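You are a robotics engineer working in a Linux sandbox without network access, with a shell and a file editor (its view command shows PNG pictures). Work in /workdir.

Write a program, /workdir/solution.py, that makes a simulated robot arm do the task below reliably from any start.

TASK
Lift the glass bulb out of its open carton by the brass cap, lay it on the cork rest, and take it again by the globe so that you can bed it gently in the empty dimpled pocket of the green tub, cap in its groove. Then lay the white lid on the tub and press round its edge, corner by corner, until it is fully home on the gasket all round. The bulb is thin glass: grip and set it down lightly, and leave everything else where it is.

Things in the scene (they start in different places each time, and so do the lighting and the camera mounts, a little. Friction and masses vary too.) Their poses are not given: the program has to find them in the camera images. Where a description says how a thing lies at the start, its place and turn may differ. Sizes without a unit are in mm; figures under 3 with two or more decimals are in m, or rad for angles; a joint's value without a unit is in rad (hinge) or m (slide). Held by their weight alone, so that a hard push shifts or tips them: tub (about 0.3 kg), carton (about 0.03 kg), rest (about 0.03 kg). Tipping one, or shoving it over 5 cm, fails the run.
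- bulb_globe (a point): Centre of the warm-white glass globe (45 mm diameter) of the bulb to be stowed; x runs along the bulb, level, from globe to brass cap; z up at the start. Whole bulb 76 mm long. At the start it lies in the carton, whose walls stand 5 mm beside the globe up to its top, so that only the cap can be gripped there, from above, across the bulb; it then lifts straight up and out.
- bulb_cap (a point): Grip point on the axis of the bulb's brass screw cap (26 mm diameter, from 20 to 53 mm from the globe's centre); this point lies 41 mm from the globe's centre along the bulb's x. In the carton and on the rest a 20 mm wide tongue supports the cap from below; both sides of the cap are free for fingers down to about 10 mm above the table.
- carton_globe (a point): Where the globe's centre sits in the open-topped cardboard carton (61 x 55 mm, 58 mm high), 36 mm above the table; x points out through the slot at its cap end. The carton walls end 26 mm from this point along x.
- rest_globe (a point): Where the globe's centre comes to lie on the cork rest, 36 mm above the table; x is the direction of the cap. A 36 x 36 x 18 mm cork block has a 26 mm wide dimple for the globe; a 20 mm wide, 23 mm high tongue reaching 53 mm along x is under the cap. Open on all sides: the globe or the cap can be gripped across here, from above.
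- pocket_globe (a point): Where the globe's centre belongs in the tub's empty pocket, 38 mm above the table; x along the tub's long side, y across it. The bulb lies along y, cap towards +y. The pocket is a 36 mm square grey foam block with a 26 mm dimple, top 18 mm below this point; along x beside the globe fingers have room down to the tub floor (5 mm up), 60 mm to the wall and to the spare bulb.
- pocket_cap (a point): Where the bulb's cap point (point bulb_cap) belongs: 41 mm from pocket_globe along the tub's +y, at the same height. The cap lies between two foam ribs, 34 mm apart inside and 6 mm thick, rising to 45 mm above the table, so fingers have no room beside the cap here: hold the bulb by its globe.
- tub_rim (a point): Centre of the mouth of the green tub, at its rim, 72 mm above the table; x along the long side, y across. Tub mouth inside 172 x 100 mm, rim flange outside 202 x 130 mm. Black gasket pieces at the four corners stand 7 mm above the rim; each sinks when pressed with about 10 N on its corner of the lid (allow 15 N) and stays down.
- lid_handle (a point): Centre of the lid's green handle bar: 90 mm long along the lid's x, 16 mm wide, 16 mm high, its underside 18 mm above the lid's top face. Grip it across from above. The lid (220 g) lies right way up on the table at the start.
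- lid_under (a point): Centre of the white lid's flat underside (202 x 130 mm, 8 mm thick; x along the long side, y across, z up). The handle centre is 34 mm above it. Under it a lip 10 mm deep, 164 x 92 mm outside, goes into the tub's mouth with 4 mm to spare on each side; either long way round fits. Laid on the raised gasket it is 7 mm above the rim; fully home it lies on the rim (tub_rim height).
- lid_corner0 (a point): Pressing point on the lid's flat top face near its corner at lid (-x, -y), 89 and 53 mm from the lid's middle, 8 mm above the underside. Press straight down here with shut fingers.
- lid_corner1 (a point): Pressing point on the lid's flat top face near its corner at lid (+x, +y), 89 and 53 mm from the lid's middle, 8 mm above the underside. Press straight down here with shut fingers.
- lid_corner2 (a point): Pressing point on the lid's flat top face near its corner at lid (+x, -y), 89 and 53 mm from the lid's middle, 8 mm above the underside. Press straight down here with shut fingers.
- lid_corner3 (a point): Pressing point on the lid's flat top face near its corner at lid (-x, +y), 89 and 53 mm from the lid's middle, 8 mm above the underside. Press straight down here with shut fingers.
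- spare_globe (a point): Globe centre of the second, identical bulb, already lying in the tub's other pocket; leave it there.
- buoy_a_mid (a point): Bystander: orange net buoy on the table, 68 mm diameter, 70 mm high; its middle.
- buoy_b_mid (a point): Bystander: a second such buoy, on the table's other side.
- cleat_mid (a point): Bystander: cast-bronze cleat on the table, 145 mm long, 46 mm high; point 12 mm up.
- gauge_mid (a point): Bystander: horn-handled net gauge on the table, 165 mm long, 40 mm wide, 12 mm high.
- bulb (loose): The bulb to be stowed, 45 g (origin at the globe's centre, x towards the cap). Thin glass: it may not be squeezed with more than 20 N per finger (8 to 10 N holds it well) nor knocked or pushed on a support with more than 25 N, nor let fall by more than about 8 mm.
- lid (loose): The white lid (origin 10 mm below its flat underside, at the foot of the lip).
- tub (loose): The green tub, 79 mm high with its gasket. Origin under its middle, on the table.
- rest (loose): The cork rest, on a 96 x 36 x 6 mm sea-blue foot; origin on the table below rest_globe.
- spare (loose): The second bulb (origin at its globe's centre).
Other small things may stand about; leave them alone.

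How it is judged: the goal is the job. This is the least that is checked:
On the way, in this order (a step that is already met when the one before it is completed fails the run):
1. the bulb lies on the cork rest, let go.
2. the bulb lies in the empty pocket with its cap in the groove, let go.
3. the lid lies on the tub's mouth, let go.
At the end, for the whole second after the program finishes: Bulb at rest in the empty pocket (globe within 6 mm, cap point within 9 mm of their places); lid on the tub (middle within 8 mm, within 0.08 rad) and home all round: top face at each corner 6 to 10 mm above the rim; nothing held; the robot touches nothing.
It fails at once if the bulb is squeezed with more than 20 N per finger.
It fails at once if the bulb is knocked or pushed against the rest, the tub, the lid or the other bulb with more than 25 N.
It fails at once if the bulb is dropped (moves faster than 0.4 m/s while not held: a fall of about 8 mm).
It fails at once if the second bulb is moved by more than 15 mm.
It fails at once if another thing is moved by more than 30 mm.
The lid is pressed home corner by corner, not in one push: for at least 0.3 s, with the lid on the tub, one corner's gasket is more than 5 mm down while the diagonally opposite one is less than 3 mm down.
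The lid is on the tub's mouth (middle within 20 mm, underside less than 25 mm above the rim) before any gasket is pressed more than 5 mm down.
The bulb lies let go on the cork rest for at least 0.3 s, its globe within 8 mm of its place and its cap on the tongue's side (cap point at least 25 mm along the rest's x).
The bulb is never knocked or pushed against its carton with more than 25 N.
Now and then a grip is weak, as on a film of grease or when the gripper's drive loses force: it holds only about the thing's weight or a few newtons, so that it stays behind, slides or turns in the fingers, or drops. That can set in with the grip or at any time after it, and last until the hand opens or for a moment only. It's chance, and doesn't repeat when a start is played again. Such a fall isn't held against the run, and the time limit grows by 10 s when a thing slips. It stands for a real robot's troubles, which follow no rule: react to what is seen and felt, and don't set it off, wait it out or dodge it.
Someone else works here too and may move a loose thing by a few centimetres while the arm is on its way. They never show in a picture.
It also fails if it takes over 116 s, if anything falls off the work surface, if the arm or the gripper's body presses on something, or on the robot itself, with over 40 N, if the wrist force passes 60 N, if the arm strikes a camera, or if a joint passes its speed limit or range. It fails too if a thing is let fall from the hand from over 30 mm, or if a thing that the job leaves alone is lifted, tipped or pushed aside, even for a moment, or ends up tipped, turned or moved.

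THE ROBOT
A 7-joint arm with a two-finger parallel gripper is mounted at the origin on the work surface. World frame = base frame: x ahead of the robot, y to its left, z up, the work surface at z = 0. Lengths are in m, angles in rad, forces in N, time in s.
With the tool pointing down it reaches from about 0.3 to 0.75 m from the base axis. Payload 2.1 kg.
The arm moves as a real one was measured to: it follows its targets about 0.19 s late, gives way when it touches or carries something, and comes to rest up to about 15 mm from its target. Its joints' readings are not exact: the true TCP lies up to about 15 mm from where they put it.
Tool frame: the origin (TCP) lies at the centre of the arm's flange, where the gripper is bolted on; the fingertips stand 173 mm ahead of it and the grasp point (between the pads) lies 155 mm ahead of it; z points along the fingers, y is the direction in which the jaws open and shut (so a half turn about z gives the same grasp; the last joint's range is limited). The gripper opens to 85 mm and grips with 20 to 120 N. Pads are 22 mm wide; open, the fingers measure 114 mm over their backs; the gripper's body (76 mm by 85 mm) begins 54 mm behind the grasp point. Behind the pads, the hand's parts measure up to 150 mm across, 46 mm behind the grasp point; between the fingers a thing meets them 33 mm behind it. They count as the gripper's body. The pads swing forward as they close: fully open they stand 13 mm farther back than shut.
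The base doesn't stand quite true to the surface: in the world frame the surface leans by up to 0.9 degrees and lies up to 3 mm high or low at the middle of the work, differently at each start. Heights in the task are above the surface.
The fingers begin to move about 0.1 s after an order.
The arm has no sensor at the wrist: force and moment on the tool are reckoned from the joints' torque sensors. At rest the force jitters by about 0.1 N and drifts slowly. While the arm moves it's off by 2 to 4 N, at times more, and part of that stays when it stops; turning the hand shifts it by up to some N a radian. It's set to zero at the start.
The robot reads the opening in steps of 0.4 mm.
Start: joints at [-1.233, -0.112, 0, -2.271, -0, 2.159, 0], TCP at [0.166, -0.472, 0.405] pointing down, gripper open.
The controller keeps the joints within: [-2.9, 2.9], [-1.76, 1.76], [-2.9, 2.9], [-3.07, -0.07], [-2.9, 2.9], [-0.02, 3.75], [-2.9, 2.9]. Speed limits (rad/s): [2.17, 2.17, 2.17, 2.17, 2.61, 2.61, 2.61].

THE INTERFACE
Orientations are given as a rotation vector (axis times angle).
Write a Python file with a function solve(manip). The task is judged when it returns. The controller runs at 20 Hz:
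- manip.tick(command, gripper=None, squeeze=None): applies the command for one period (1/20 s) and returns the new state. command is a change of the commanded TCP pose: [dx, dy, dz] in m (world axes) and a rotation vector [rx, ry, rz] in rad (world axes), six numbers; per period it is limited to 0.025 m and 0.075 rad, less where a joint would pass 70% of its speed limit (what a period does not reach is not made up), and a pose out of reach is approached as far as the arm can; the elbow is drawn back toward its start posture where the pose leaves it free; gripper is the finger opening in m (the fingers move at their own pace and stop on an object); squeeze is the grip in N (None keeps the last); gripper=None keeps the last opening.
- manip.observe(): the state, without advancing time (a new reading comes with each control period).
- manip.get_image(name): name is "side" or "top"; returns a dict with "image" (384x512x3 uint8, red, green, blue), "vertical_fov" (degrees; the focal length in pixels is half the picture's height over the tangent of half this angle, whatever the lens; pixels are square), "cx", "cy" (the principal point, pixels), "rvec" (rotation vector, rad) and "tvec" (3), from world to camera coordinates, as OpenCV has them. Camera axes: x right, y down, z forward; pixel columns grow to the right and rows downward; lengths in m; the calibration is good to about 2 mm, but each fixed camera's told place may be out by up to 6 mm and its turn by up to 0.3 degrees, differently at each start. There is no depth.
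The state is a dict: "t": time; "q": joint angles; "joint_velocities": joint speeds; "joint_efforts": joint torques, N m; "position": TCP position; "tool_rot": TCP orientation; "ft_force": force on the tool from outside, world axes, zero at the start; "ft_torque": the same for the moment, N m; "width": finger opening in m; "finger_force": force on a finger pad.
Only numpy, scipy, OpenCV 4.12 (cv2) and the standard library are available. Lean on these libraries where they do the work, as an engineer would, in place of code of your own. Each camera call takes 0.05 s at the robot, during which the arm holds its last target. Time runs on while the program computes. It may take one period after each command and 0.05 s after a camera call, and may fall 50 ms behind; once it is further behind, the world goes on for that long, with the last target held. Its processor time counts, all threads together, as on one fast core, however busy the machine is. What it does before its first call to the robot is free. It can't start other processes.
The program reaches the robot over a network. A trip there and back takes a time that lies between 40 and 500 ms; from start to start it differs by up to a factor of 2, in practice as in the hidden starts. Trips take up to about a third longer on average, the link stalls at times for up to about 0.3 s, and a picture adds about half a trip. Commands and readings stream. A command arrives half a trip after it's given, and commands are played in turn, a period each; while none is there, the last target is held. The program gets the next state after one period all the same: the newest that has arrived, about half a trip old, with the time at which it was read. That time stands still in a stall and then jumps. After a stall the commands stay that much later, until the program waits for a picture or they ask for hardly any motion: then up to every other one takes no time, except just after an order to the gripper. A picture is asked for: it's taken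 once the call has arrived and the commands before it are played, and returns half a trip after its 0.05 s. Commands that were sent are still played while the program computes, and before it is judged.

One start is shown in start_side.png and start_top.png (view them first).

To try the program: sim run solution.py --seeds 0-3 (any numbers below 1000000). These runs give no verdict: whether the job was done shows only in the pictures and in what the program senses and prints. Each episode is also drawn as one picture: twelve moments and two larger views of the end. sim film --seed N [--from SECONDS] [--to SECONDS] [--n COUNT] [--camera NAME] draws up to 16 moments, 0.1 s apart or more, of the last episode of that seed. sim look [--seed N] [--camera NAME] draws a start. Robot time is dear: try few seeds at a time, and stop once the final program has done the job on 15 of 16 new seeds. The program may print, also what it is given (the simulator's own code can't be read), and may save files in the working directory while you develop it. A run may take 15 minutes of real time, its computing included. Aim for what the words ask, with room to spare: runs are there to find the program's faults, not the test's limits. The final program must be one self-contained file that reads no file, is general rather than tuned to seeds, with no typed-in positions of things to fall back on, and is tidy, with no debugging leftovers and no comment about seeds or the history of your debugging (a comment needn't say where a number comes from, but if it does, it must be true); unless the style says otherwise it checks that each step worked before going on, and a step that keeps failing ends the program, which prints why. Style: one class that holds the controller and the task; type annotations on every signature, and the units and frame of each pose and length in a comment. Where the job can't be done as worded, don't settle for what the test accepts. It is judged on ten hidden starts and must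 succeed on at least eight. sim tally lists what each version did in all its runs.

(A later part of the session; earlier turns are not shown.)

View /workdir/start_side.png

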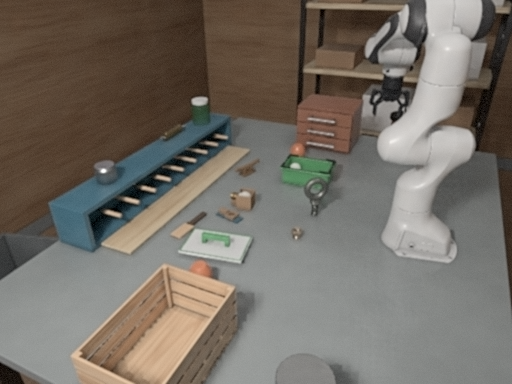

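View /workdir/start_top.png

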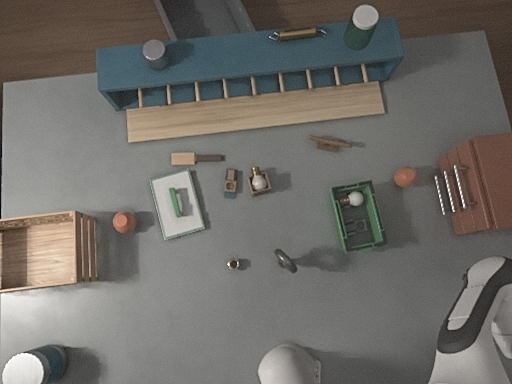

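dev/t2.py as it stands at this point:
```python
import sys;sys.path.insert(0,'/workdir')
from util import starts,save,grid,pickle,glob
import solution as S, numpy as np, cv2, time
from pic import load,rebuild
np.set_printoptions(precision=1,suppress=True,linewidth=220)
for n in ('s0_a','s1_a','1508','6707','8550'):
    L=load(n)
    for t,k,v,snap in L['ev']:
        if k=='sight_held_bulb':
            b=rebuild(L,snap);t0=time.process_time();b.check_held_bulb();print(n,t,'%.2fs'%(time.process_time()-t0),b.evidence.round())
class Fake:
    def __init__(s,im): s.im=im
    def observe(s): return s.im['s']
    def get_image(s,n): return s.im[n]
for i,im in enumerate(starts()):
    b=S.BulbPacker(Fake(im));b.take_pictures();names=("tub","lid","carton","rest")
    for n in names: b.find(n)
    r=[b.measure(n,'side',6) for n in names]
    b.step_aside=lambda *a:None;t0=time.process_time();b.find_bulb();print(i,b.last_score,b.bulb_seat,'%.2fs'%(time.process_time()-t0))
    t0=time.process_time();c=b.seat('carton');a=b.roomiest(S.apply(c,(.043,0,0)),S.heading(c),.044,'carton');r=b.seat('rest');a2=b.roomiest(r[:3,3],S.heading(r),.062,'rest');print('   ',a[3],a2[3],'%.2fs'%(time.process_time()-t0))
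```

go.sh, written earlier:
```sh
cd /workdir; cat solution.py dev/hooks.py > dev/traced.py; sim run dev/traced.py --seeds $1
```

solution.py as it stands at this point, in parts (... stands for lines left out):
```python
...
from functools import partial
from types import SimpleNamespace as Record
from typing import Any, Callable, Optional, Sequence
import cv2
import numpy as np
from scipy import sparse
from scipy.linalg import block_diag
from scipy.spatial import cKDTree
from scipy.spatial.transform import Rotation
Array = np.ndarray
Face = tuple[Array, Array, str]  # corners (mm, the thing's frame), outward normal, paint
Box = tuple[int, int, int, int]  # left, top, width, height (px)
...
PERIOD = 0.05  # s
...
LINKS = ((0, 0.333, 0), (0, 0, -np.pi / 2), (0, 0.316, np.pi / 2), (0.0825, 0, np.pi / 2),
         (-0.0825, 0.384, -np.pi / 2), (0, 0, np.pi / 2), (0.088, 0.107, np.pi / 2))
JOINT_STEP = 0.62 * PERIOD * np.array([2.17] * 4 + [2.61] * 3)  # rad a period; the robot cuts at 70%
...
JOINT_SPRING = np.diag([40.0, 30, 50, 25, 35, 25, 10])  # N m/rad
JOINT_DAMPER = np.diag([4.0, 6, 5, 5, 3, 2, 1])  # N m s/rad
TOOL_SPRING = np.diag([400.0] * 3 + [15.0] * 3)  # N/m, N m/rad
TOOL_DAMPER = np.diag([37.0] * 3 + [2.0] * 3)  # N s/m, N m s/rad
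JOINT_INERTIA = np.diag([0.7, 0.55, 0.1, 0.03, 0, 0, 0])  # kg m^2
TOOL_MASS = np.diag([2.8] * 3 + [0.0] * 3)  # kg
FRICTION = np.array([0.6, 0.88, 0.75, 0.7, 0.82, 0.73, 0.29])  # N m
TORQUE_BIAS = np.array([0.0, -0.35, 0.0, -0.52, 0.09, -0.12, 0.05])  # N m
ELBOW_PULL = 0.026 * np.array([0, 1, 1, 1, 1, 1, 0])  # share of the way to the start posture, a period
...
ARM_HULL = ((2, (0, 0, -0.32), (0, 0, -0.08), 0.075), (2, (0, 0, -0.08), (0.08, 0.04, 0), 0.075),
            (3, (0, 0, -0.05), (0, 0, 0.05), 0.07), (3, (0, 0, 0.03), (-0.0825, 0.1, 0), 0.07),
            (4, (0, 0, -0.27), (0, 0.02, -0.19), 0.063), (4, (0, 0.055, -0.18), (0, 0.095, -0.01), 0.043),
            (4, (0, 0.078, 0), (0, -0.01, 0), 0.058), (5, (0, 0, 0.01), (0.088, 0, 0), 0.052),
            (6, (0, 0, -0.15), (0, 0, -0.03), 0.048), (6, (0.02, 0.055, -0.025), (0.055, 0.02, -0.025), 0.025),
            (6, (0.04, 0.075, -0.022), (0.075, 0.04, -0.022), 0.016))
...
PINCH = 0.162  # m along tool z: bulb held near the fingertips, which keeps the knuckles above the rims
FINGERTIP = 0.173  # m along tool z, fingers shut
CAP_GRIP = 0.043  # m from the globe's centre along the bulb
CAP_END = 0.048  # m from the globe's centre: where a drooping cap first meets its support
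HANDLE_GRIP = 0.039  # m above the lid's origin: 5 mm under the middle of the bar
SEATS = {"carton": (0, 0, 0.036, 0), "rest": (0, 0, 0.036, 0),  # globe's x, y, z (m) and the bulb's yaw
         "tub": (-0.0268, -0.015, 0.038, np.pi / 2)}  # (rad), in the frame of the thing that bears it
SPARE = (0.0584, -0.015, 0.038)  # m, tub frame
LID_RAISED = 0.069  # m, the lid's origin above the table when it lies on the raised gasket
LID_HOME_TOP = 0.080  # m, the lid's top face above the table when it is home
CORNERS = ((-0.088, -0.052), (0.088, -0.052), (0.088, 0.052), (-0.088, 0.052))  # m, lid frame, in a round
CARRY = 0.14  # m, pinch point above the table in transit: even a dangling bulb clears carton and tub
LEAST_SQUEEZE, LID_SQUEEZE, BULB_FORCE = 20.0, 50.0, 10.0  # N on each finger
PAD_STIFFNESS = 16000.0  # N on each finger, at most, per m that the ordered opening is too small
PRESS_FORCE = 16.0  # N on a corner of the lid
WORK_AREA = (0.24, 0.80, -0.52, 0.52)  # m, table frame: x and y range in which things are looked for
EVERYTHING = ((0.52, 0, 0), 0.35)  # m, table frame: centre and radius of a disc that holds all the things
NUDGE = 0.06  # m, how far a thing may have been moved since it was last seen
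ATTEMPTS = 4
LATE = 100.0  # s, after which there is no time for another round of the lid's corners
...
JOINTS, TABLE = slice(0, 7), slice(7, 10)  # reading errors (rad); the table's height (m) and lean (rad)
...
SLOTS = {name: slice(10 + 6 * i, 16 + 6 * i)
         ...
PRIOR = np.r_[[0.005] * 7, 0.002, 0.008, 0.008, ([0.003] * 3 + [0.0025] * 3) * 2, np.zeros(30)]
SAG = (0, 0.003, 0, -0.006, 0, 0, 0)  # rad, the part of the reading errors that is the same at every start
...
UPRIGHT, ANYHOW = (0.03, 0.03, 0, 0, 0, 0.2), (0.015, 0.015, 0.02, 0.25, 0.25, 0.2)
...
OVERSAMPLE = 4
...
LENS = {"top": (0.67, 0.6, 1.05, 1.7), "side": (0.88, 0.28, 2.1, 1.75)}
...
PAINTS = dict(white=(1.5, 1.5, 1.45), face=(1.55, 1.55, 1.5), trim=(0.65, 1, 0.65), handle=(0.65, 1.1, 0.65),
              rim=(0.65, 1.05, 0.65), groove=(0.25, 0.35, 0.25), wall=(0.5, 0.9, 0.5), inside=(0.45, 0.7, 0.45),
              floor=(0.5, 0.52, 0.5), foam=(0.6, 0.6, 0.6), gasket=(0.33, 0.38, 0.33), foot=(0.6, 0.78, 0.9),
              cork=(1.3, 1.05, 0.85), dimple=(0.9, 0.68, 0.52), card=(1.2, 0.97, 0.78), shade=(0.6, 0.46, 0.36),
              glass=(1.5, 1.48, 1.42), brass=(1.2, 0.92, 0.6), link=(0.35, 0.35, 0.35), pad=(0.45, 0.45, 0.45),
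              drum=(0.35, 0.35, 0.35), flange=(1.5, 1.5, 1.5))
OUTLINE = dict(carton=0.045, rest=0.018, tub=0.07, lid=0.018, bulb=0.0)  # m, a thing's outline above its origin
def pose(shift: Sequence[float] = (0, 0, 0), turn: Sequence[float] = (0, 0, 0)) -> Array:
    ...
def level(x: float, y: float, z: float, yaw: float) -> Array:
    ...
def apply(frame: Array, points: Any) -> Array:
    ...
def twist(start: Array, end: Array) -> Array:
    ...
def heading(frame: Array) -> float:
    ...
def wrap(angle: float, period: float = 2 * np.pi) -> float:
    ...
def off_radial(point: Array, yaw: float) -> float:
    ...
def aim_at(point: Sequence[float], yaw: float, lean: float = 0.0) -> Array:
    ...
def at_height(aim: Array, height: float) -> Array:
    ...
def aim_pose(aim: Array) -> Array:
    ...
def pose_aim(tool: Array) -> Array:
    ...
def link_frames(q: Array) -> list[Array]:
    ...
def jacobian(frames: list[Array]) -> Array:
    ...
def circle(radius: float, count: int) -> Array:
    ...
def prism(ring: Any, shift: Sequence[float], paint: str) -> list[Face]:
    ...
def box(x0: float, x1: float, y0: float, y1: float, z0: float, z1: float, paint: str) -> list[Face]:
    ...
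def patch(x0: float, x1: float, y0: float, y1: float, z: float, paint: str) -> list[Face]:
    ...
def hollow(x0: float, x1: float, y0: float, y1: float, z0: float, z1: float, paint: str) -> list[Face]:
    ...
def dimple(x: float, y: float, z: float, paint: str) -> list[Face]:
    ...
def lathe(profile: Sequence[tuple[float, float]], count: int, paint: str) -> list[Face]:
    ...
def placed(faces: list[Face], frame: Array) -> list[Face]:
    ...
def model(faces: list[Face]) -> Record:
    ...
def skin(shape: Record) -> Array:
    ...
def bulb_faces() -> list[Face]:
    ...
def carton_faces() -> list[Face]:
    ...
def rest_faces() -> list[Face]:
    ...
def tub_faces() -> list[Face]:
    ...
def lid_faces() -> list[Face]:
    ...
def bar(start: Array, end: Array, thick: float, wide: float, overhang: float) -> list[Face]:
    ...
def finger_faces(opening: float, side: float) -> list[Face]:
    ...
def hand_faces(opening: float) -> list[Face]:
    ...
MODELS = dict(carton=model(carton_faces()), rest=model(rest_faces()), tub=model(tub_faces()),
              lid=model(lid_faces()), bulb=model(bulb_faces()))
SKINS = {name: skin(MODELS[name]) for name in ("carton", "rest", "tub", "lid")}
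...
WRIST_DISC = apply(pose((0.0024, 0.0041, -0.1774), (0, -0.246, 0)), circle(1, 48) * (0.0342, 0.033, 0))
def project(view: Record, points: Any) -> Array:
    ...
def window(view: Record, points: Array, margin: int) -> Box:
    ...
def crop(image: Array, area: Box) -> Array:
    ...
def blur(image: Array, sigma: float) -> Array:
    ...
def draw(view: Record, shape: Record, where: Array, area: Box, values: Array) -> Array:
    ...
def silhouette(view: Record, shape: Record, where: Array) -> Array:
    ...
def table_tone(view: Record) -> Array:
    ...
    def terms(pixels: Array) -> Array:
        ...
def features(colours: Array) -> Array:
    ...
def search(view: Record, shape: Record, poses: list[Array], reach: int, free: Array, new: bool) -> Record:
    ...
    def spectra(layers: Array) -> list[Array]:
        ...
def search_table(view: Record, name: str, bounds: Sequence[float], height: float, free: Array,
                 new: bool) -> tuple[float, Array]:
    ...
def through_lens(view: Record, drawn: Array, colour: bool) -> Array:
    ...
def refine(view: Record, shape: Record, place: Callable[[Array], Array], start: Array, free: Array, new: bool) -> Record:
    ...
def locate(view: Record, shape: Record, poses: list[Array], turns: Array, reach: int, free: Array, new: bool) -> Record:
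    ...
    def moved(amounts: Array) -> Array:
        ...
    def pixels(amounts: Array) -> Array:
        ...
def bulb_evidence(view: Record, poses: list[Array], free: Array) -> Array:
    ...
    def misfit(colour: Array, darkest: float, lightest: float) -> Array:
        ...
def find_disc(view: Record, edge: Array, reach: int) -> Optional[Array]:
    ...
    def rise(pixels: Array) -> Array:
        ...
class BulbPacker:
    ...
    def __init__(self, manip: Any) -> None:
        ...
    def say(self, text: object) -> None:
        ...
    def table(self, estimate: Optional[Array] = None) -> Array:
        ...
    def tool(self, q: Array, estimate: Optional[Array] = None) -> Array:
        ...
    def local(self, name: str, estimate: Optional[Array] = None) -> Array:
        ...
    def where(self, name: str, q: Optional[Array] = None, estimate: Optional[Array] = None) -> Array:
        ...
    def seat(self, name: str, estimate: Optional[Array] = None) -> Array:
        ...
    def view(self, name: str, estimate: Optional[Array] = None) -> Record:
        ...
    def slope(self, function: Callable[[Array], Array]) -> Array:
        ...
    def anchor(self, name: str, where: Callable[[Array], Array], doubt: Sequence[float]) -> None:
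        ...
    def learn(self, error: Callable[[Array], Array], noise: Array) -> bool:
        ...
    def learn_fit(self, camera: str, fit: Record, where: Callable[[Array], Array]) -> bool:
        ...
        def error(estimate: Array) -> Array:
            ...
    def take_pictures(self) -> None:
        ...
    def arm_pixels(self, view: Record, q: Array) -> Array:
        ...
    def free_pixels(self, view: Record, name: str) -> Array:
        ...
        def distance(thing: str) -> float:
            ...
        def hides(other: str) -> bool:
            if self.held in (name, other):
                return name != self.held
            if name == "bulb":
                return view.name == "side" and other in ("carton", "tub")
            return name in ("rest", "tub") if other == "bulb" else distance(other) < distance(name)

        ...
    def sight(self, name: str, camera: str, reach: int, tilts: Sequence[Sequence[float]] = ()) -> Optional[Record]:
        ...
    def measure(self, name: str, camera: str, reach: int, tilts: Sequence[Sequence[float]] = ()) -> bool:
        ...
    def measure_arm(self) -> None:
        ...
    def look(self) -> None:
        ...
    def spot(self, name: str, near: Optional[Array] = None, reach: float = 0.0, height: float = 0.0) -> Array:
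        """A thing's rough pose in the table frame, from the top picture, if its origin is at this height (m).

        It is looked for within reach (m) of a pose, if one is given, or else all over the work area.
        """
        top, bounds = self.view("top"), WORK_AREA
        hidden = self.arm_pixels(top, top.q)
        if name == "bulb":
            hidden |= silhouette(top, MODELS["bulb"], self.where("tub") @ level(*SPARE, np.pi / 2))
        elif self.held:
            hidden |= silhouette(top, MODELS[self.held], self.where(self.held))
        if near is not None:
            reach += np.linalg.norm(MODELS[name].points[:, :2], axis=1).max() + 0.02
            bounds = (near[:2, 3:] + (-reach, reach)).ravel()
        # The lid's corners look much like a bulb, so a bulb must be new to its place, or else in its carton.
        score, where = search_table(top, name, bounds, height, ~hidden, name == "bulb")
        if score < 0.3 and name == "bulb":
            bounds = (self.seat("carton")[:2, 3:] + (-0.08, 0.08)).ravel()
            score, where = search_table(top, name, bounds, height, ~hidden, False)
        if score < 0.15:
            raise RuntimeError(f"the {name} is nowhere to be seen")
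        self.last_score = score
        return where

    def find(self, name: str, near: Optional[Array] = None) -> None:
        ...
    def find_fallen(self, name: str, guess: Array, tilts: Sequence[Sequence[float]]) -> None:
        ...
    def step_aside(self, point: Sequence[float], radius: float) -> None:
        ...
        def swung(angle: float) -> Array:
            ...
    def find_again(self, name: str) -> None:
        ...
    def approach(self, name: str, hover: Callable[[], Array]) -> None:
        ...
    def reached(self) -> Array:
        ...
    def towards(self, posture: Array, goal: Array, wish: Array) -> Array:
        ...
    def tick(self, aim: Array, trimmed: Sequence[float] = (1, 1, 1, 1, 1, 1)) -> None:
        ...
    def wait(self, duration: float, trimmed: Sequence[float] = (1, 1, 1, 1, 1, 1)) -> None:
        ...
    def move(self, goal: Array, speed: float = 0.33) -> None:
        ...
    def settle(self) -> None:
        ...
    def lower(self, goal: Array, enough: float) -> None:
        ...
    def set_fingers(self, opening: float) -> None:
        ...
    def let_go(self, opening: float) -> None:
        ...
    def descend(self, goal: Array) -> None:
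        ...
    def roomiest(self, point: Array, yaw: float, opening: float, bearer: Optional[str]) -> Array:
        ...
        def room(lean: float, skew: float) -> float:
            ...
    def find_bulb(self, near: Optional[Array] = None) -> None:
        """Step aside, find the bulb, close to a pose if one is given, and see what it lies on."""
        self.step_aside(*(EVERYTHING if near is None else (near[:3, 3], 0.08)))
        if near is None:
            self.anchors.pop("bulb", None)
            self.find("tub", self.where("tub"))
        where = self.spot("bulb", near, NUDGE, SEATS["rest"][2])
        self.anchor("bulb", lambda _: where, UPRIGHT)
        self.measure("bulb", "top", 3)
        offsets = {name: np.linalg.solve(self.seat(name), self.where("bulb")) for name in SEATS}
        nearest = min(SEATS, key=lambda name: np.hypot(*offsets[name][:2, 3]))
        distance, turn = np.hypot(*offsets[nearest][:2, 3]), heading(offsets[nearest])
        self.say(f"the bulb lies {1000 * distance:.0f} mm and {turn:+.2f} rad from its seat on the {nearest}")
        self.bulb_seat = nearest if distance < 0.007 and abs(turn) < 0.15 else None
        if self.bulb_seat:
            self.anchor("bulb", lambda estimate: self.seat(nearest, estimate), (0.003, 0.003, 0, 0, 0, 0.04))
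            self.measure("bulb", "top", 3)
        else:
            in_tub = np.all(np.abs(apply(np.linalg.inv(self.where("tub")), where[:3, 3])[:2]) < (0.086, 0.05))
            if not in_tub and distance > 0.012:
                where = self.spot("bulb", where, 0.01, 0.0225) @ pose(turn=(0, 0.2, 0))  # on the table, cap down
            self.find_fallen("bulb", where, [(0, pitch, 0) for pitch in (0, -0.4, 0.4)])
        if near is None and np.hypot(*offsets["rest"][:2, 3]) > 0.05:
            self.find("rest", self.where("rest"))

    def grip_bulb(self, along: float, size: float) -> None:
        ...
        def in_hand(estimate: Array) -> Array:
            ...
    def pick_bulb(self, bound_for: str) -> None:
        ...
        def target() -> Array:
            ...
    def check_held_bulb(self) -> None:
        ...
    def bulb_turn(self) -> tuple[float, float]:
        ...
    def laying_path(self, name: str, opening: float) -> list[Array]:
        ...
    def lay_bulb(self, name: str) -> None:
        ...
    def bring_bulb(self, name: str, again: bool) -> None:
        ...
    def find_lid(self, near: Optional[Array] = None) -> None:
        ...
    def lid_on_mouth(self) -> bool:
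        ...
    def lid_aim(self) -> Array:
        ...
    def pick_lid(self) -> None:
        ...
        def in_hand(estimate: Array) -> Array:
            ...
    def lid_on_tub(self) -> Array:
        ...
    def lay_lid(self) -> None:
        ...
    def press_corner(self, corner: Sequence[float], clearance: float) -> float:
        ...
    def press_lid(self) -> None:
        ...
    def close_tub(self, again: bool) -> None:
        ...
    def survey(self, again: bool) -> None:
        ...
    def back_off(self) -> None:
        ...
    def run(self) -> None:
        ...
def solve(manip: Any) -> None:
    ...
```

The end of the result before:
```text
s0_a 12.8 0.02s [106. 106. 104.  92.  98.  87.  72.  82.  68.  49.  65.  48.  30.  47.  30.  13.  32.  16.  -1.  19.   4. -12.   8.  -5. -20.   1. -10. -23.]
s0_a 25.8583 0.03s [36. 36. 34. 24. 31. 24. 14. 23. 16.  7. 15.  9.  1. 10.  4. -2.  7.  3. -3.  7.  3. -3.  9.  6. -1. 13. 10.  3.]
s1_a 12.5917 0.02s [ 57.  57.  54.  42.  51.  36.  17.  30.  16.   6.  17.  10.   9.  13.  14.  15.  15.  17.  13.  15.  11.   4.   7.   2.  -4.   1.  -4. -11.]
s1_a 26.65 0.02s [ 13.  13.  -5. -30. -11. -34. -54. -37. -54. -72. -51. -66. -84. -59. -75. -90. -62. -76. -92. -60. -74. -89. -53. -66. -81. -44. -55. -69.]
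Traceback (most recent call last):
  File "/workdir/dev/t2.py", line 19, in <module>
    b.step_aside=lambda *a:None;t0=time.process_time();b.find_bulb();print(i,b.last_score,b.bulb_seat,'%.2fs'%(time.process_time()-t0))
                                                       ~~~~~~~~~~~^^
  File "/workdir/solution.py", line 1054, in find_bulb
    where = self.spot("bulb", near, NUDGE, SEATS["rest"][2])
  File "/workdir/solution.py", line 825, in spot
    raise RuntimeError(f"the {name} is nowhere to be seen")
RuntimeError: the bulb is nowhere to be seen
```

```bash
cd /workdir && python - <<'EOF'
s=open('solution.py').read()
def rep(a,b,n=1):
    global s
    assert s.count(a)>=1,a
    s=s.replace(a,b,n)
def between(a,b,new):
    global s
    i=s.index(a);j=s.index(b,i) if b else len(s);s=s[:i]+new+s[j:]
between("        # The lid's corners look much","        if score < 0.15",'''        score, where = search_table(top, name, bounds, height, ~hidden, name == "bulb")
''')
rep('''        if name == "bulb":
            hidden |= silhouette(top, MODELS["bulb"], self.where("tub") @ level(*SPARE, np.pi / 2))
''','''        if name == "bulb":  # the lid's corners look much like it, so it has to be new to its place, or in its carton
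            hidden |= silhouette(top, MODELS["bulb"], self.where("tub") @ level(*SPARE, np.pi / 2))
            top.first = np.where(silhouette(top, MODELS["bulb"], self.seat("carton"))[..., None], top.tone, top.first)
''')
open('solution.py','w').write(s)
EOF
cd dev; OMP_NUM_THREADS=1 python t2.py | tail -48
```

```text
  0.0 s: the bulb lies 9 mm and -0.14 rad from its seat on the carton
0 0.33154821395874023 None 0.56s
    0.0 0.0 0.03s
  0.0 s: the bulb lies 5 mm and -0.06 rad from its seat on the carton
1 0.39163824915885925 carton 0.44s
    0.0 0.0 0.04s
  0.7 s: the bulb lies 11 mm and -0.06 rad from its seat on the carton
2 0.39681294560432434 None 0.57s
    0.0 0.0 0.04s
  0.5 s: the bulb lies 0 mm and -0.05 rad from its seat on the carton
3 0.22115342319011688 carton 0.38s
    0.0 0.0 0.03s
  0.5 s: the bulb lies 4 mm and -0.05 rad from its seat on the carton
4 0.4319976568222046 carton 0.39s
    0.0 0.0 0.03s
  0.7 s: the bulb lies 8 mm and +0.13 rad from its seat on the carton
5 0.2727806866168976 None 0.65s
    0.0 0.0 0.05s
  0.6 s: the bulb lies 1 mm and -0.10 rad from its seat on the carton
6 0.47150740027427673 carton 0.52s
    0.0 0.0 0.04s
  0.7 s: the bulb lies 2 mm and +0.09 rad from its seat on the carton
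7 0.41836079955101013 carton 0.73s
    -0.24 0.0 0.04s
  0.6 s: the bulb lies 2 mm and -0.09 rad from its seat on the carton
8 0.3927532732486725 carton 0.52s
    0.0 0.0 0.04s
  0.6 s: the bulb lies 7 mm and -0.09 rad from its seat on the carton
9 0.36081066727638245 None 0.68s
    0.0 0.0 0.06s
  0.8 s: the bulb lies 1 mm and -0.03 rad from its seat on the carton
10 0.39143139123916626 carton 0.52s
    0.0 0.0 0.03s
  0.5 s: the bulb lies 7 mm and -0.07 rad from its seat on the carton
11 0.43029528856277466 None 0.61s
    0.0 0.0 0.05s
  0.8 s: the bulb lies 1 mm and -0.04 rad from its seat on the carton
12 0.34499672055244446 carton 0.56s
    0.12 0.0 0.04s
  0.6 s: the bulb lies 7 mm and -0.22 rad from its seat on the carton
13 0.41825294494628906 None 0.63s
    0.0 0.0 0.04s
  0.6 s: the bulb lies 1 mm and +0.04 rad from its seat on the carton
14 0.3850564658641815 carton 0.52s
    0.0 0.0 0.04s
  0.7 s: the bulb lies 3 mm and -0.11 rad from its seat on the carton
15 0.46797218918800354 carton 0.40s
    0.0 0.0 0.04s
```

```bash
cd /workdir && python - <<'EOF'
s=open('solution.py').read()
def rep(a,b,n=1):
    global s
    assert s.count(a)>=1,a
    s=s.replace(a,b,n)
rep('''        self.anchor("bulb", lambda _: where, UPRIGHT)
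        self.measure("bulb", "top", 3)
''','''        boxed = np.linalg.solve(self.seat("carton"), where)
        if np.hypot(*boxed[:2, 3]) < 0.02 and abs(heading(boxed)) < 0.5:  # there it shows best together with the carton
            self.find("carton", self.where("carton"))
            self.anchor("bulb", lambda estimate: self.seat("carton", estimate), np.zeros(6))
            self.bulb_seat = "carton"
            return
        self.anchor("bulb", lambda _: where, UPRIGHT)
        self.measure("bulb", "top", 3)
''')
open('solution.py','w').write(s)
EOF
bash dev/go.sh 1-4
```

```text
seed 1: ran (89.92 s, 2.41 s of it while the program computed)
  peaks (forces smoothed over 0.04 s; joint_speed as a share of its limit): {'wrist_N': 21.57, 'joint_speed': 0.6}
  printed:
     14.9 s: the bulb has drooped by 0.2 rad and slid by 0 mm
     18.5 s: the bulb is set down +1.7 mm from the expected height
     21.9 s: the bulb lies 3 mm and +0.05 rad from its seat on the rest
     26.5 s: the bulb lies 3 mm and +0.04 rad from its seat on the rest
     26.5 s: on a second look the bulb is 0 mm from where it was
     41.5 s: the bulb is set down +0.0 mm from the expected height
     44.9 s: the bulb lies 2 mm and -0.07 rad from its seat on the tub
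     61.3 s: the lid is set down -1.8 mm from the expected height
     64.6 s: the lid lies at [-2.4  2.5 68.4] mm and -0.002 rad in the tub's frame
     76.9 s: the lid's corners are [ 1.1 -0.7 -0.8  0.2] mm above home
     87.9 s: the lid's corners are [-0.1 -1.6 -1.3  0.2] mm above home
     88.4 s: done
    log 9268
seed 2: ran (92.64 s, 2.09 s of it while the program computed)
  peaks (forces smoothed over 0.04 s; joint_speed as a share of its limit): {'wrist_N': 24.43, 'joint_speed': 0.53}; upsets: ['rest was moved 19 mm at 3.2 s']
  printed:
     17.8 s: on a second look the rest is 19 mm from where it was
     23.7 s: the bulb is set down -0.9 mm from the expected height
     27.3 s: the bulb lies 2 mm and -0.02 rad from its seat on the rest
     44.1 s: the bulb is set down +0.2 mm from the expected height
     47.6 s: the bulb lies 2 mm and +0.00 rad from its seat on the tub
     63.5 s: the lid is set down -0.8 mm from the expected height
     66.8 s: the lid lies at [-0.8  2.  68.1] mm and +0.004 rad in the tub's frame
     79.6 s: the lid's corners are [-0.5 -0.4 -0.8 -1.8] mm above home
     90.6 s: the lid's corners are [-1.8 -1.4 -1.3 -1.8] mm above home
     91.1 s: done
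    log 2761
seed 3: ran (31.07 s, 1.93 s of it while the program computed)
  peaks (forces smoothed over 0.04 s; joint_speed as a share of its limit): {'wrist_N': 2.16, 'joint_speed': 0.5}; upsets: ['rest was moved 25 mm at 3.0 s']
  printed:
     16.2 s: the rest is nowhere to be seen
     20.6 s: the rest is nowhere to be seen
     25.0 s: the rest is nowhere to be seen
     29.4 s: the rest is nowhere to be seen
     29.4 s: giving up: laying the bulb on the rest failed 4 times, lastly for the reason above
    log 3066
seed 4: ran (84.5 s, 2.07 s of it while the program computed)
  peaks (forces smoothed over 0.04 s; joint_speed as a share of its limit): {'wrist_N': 22.13, 'joint_speed': 0.58}
  printed:
     18.4 s: the bulb is set down +1.1 mm from the expected height
     21.6 s: the bulb lies 1 mm and +0.13 rad from its seat on the rest
     37.5 s: the bulb is set down +0.7 mm from the expected height
     41.2 s: the bulb lies 2 mm and -0.00 rad from its seat on the tub
     56.2 s: the lid is set down +0.9 mm from the expected height
     59.4 s: the lid lies at [-0.6  1.7 69.8] mm and +0.004 rad in the tub's frame
     71.4 s: the lid's corners are [2.9 1.  0.1 1.4] mm above home
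     82.4 s: the lid's corners are [ 1.7  0.1 -0.3  1.4] mm above home
     82.9 s: done
    log 7786
seed 1 drawn, picture: /workdir/pics/film_35_1.png
seed 2 drawn, picture: /workdir/pics/film_35_2.png
seed 3 drawn, picture: /workdir/pics/film_35_3.png
seed 4 drawn, picture: /workdir/pics/film_35_4.png
4 run
```

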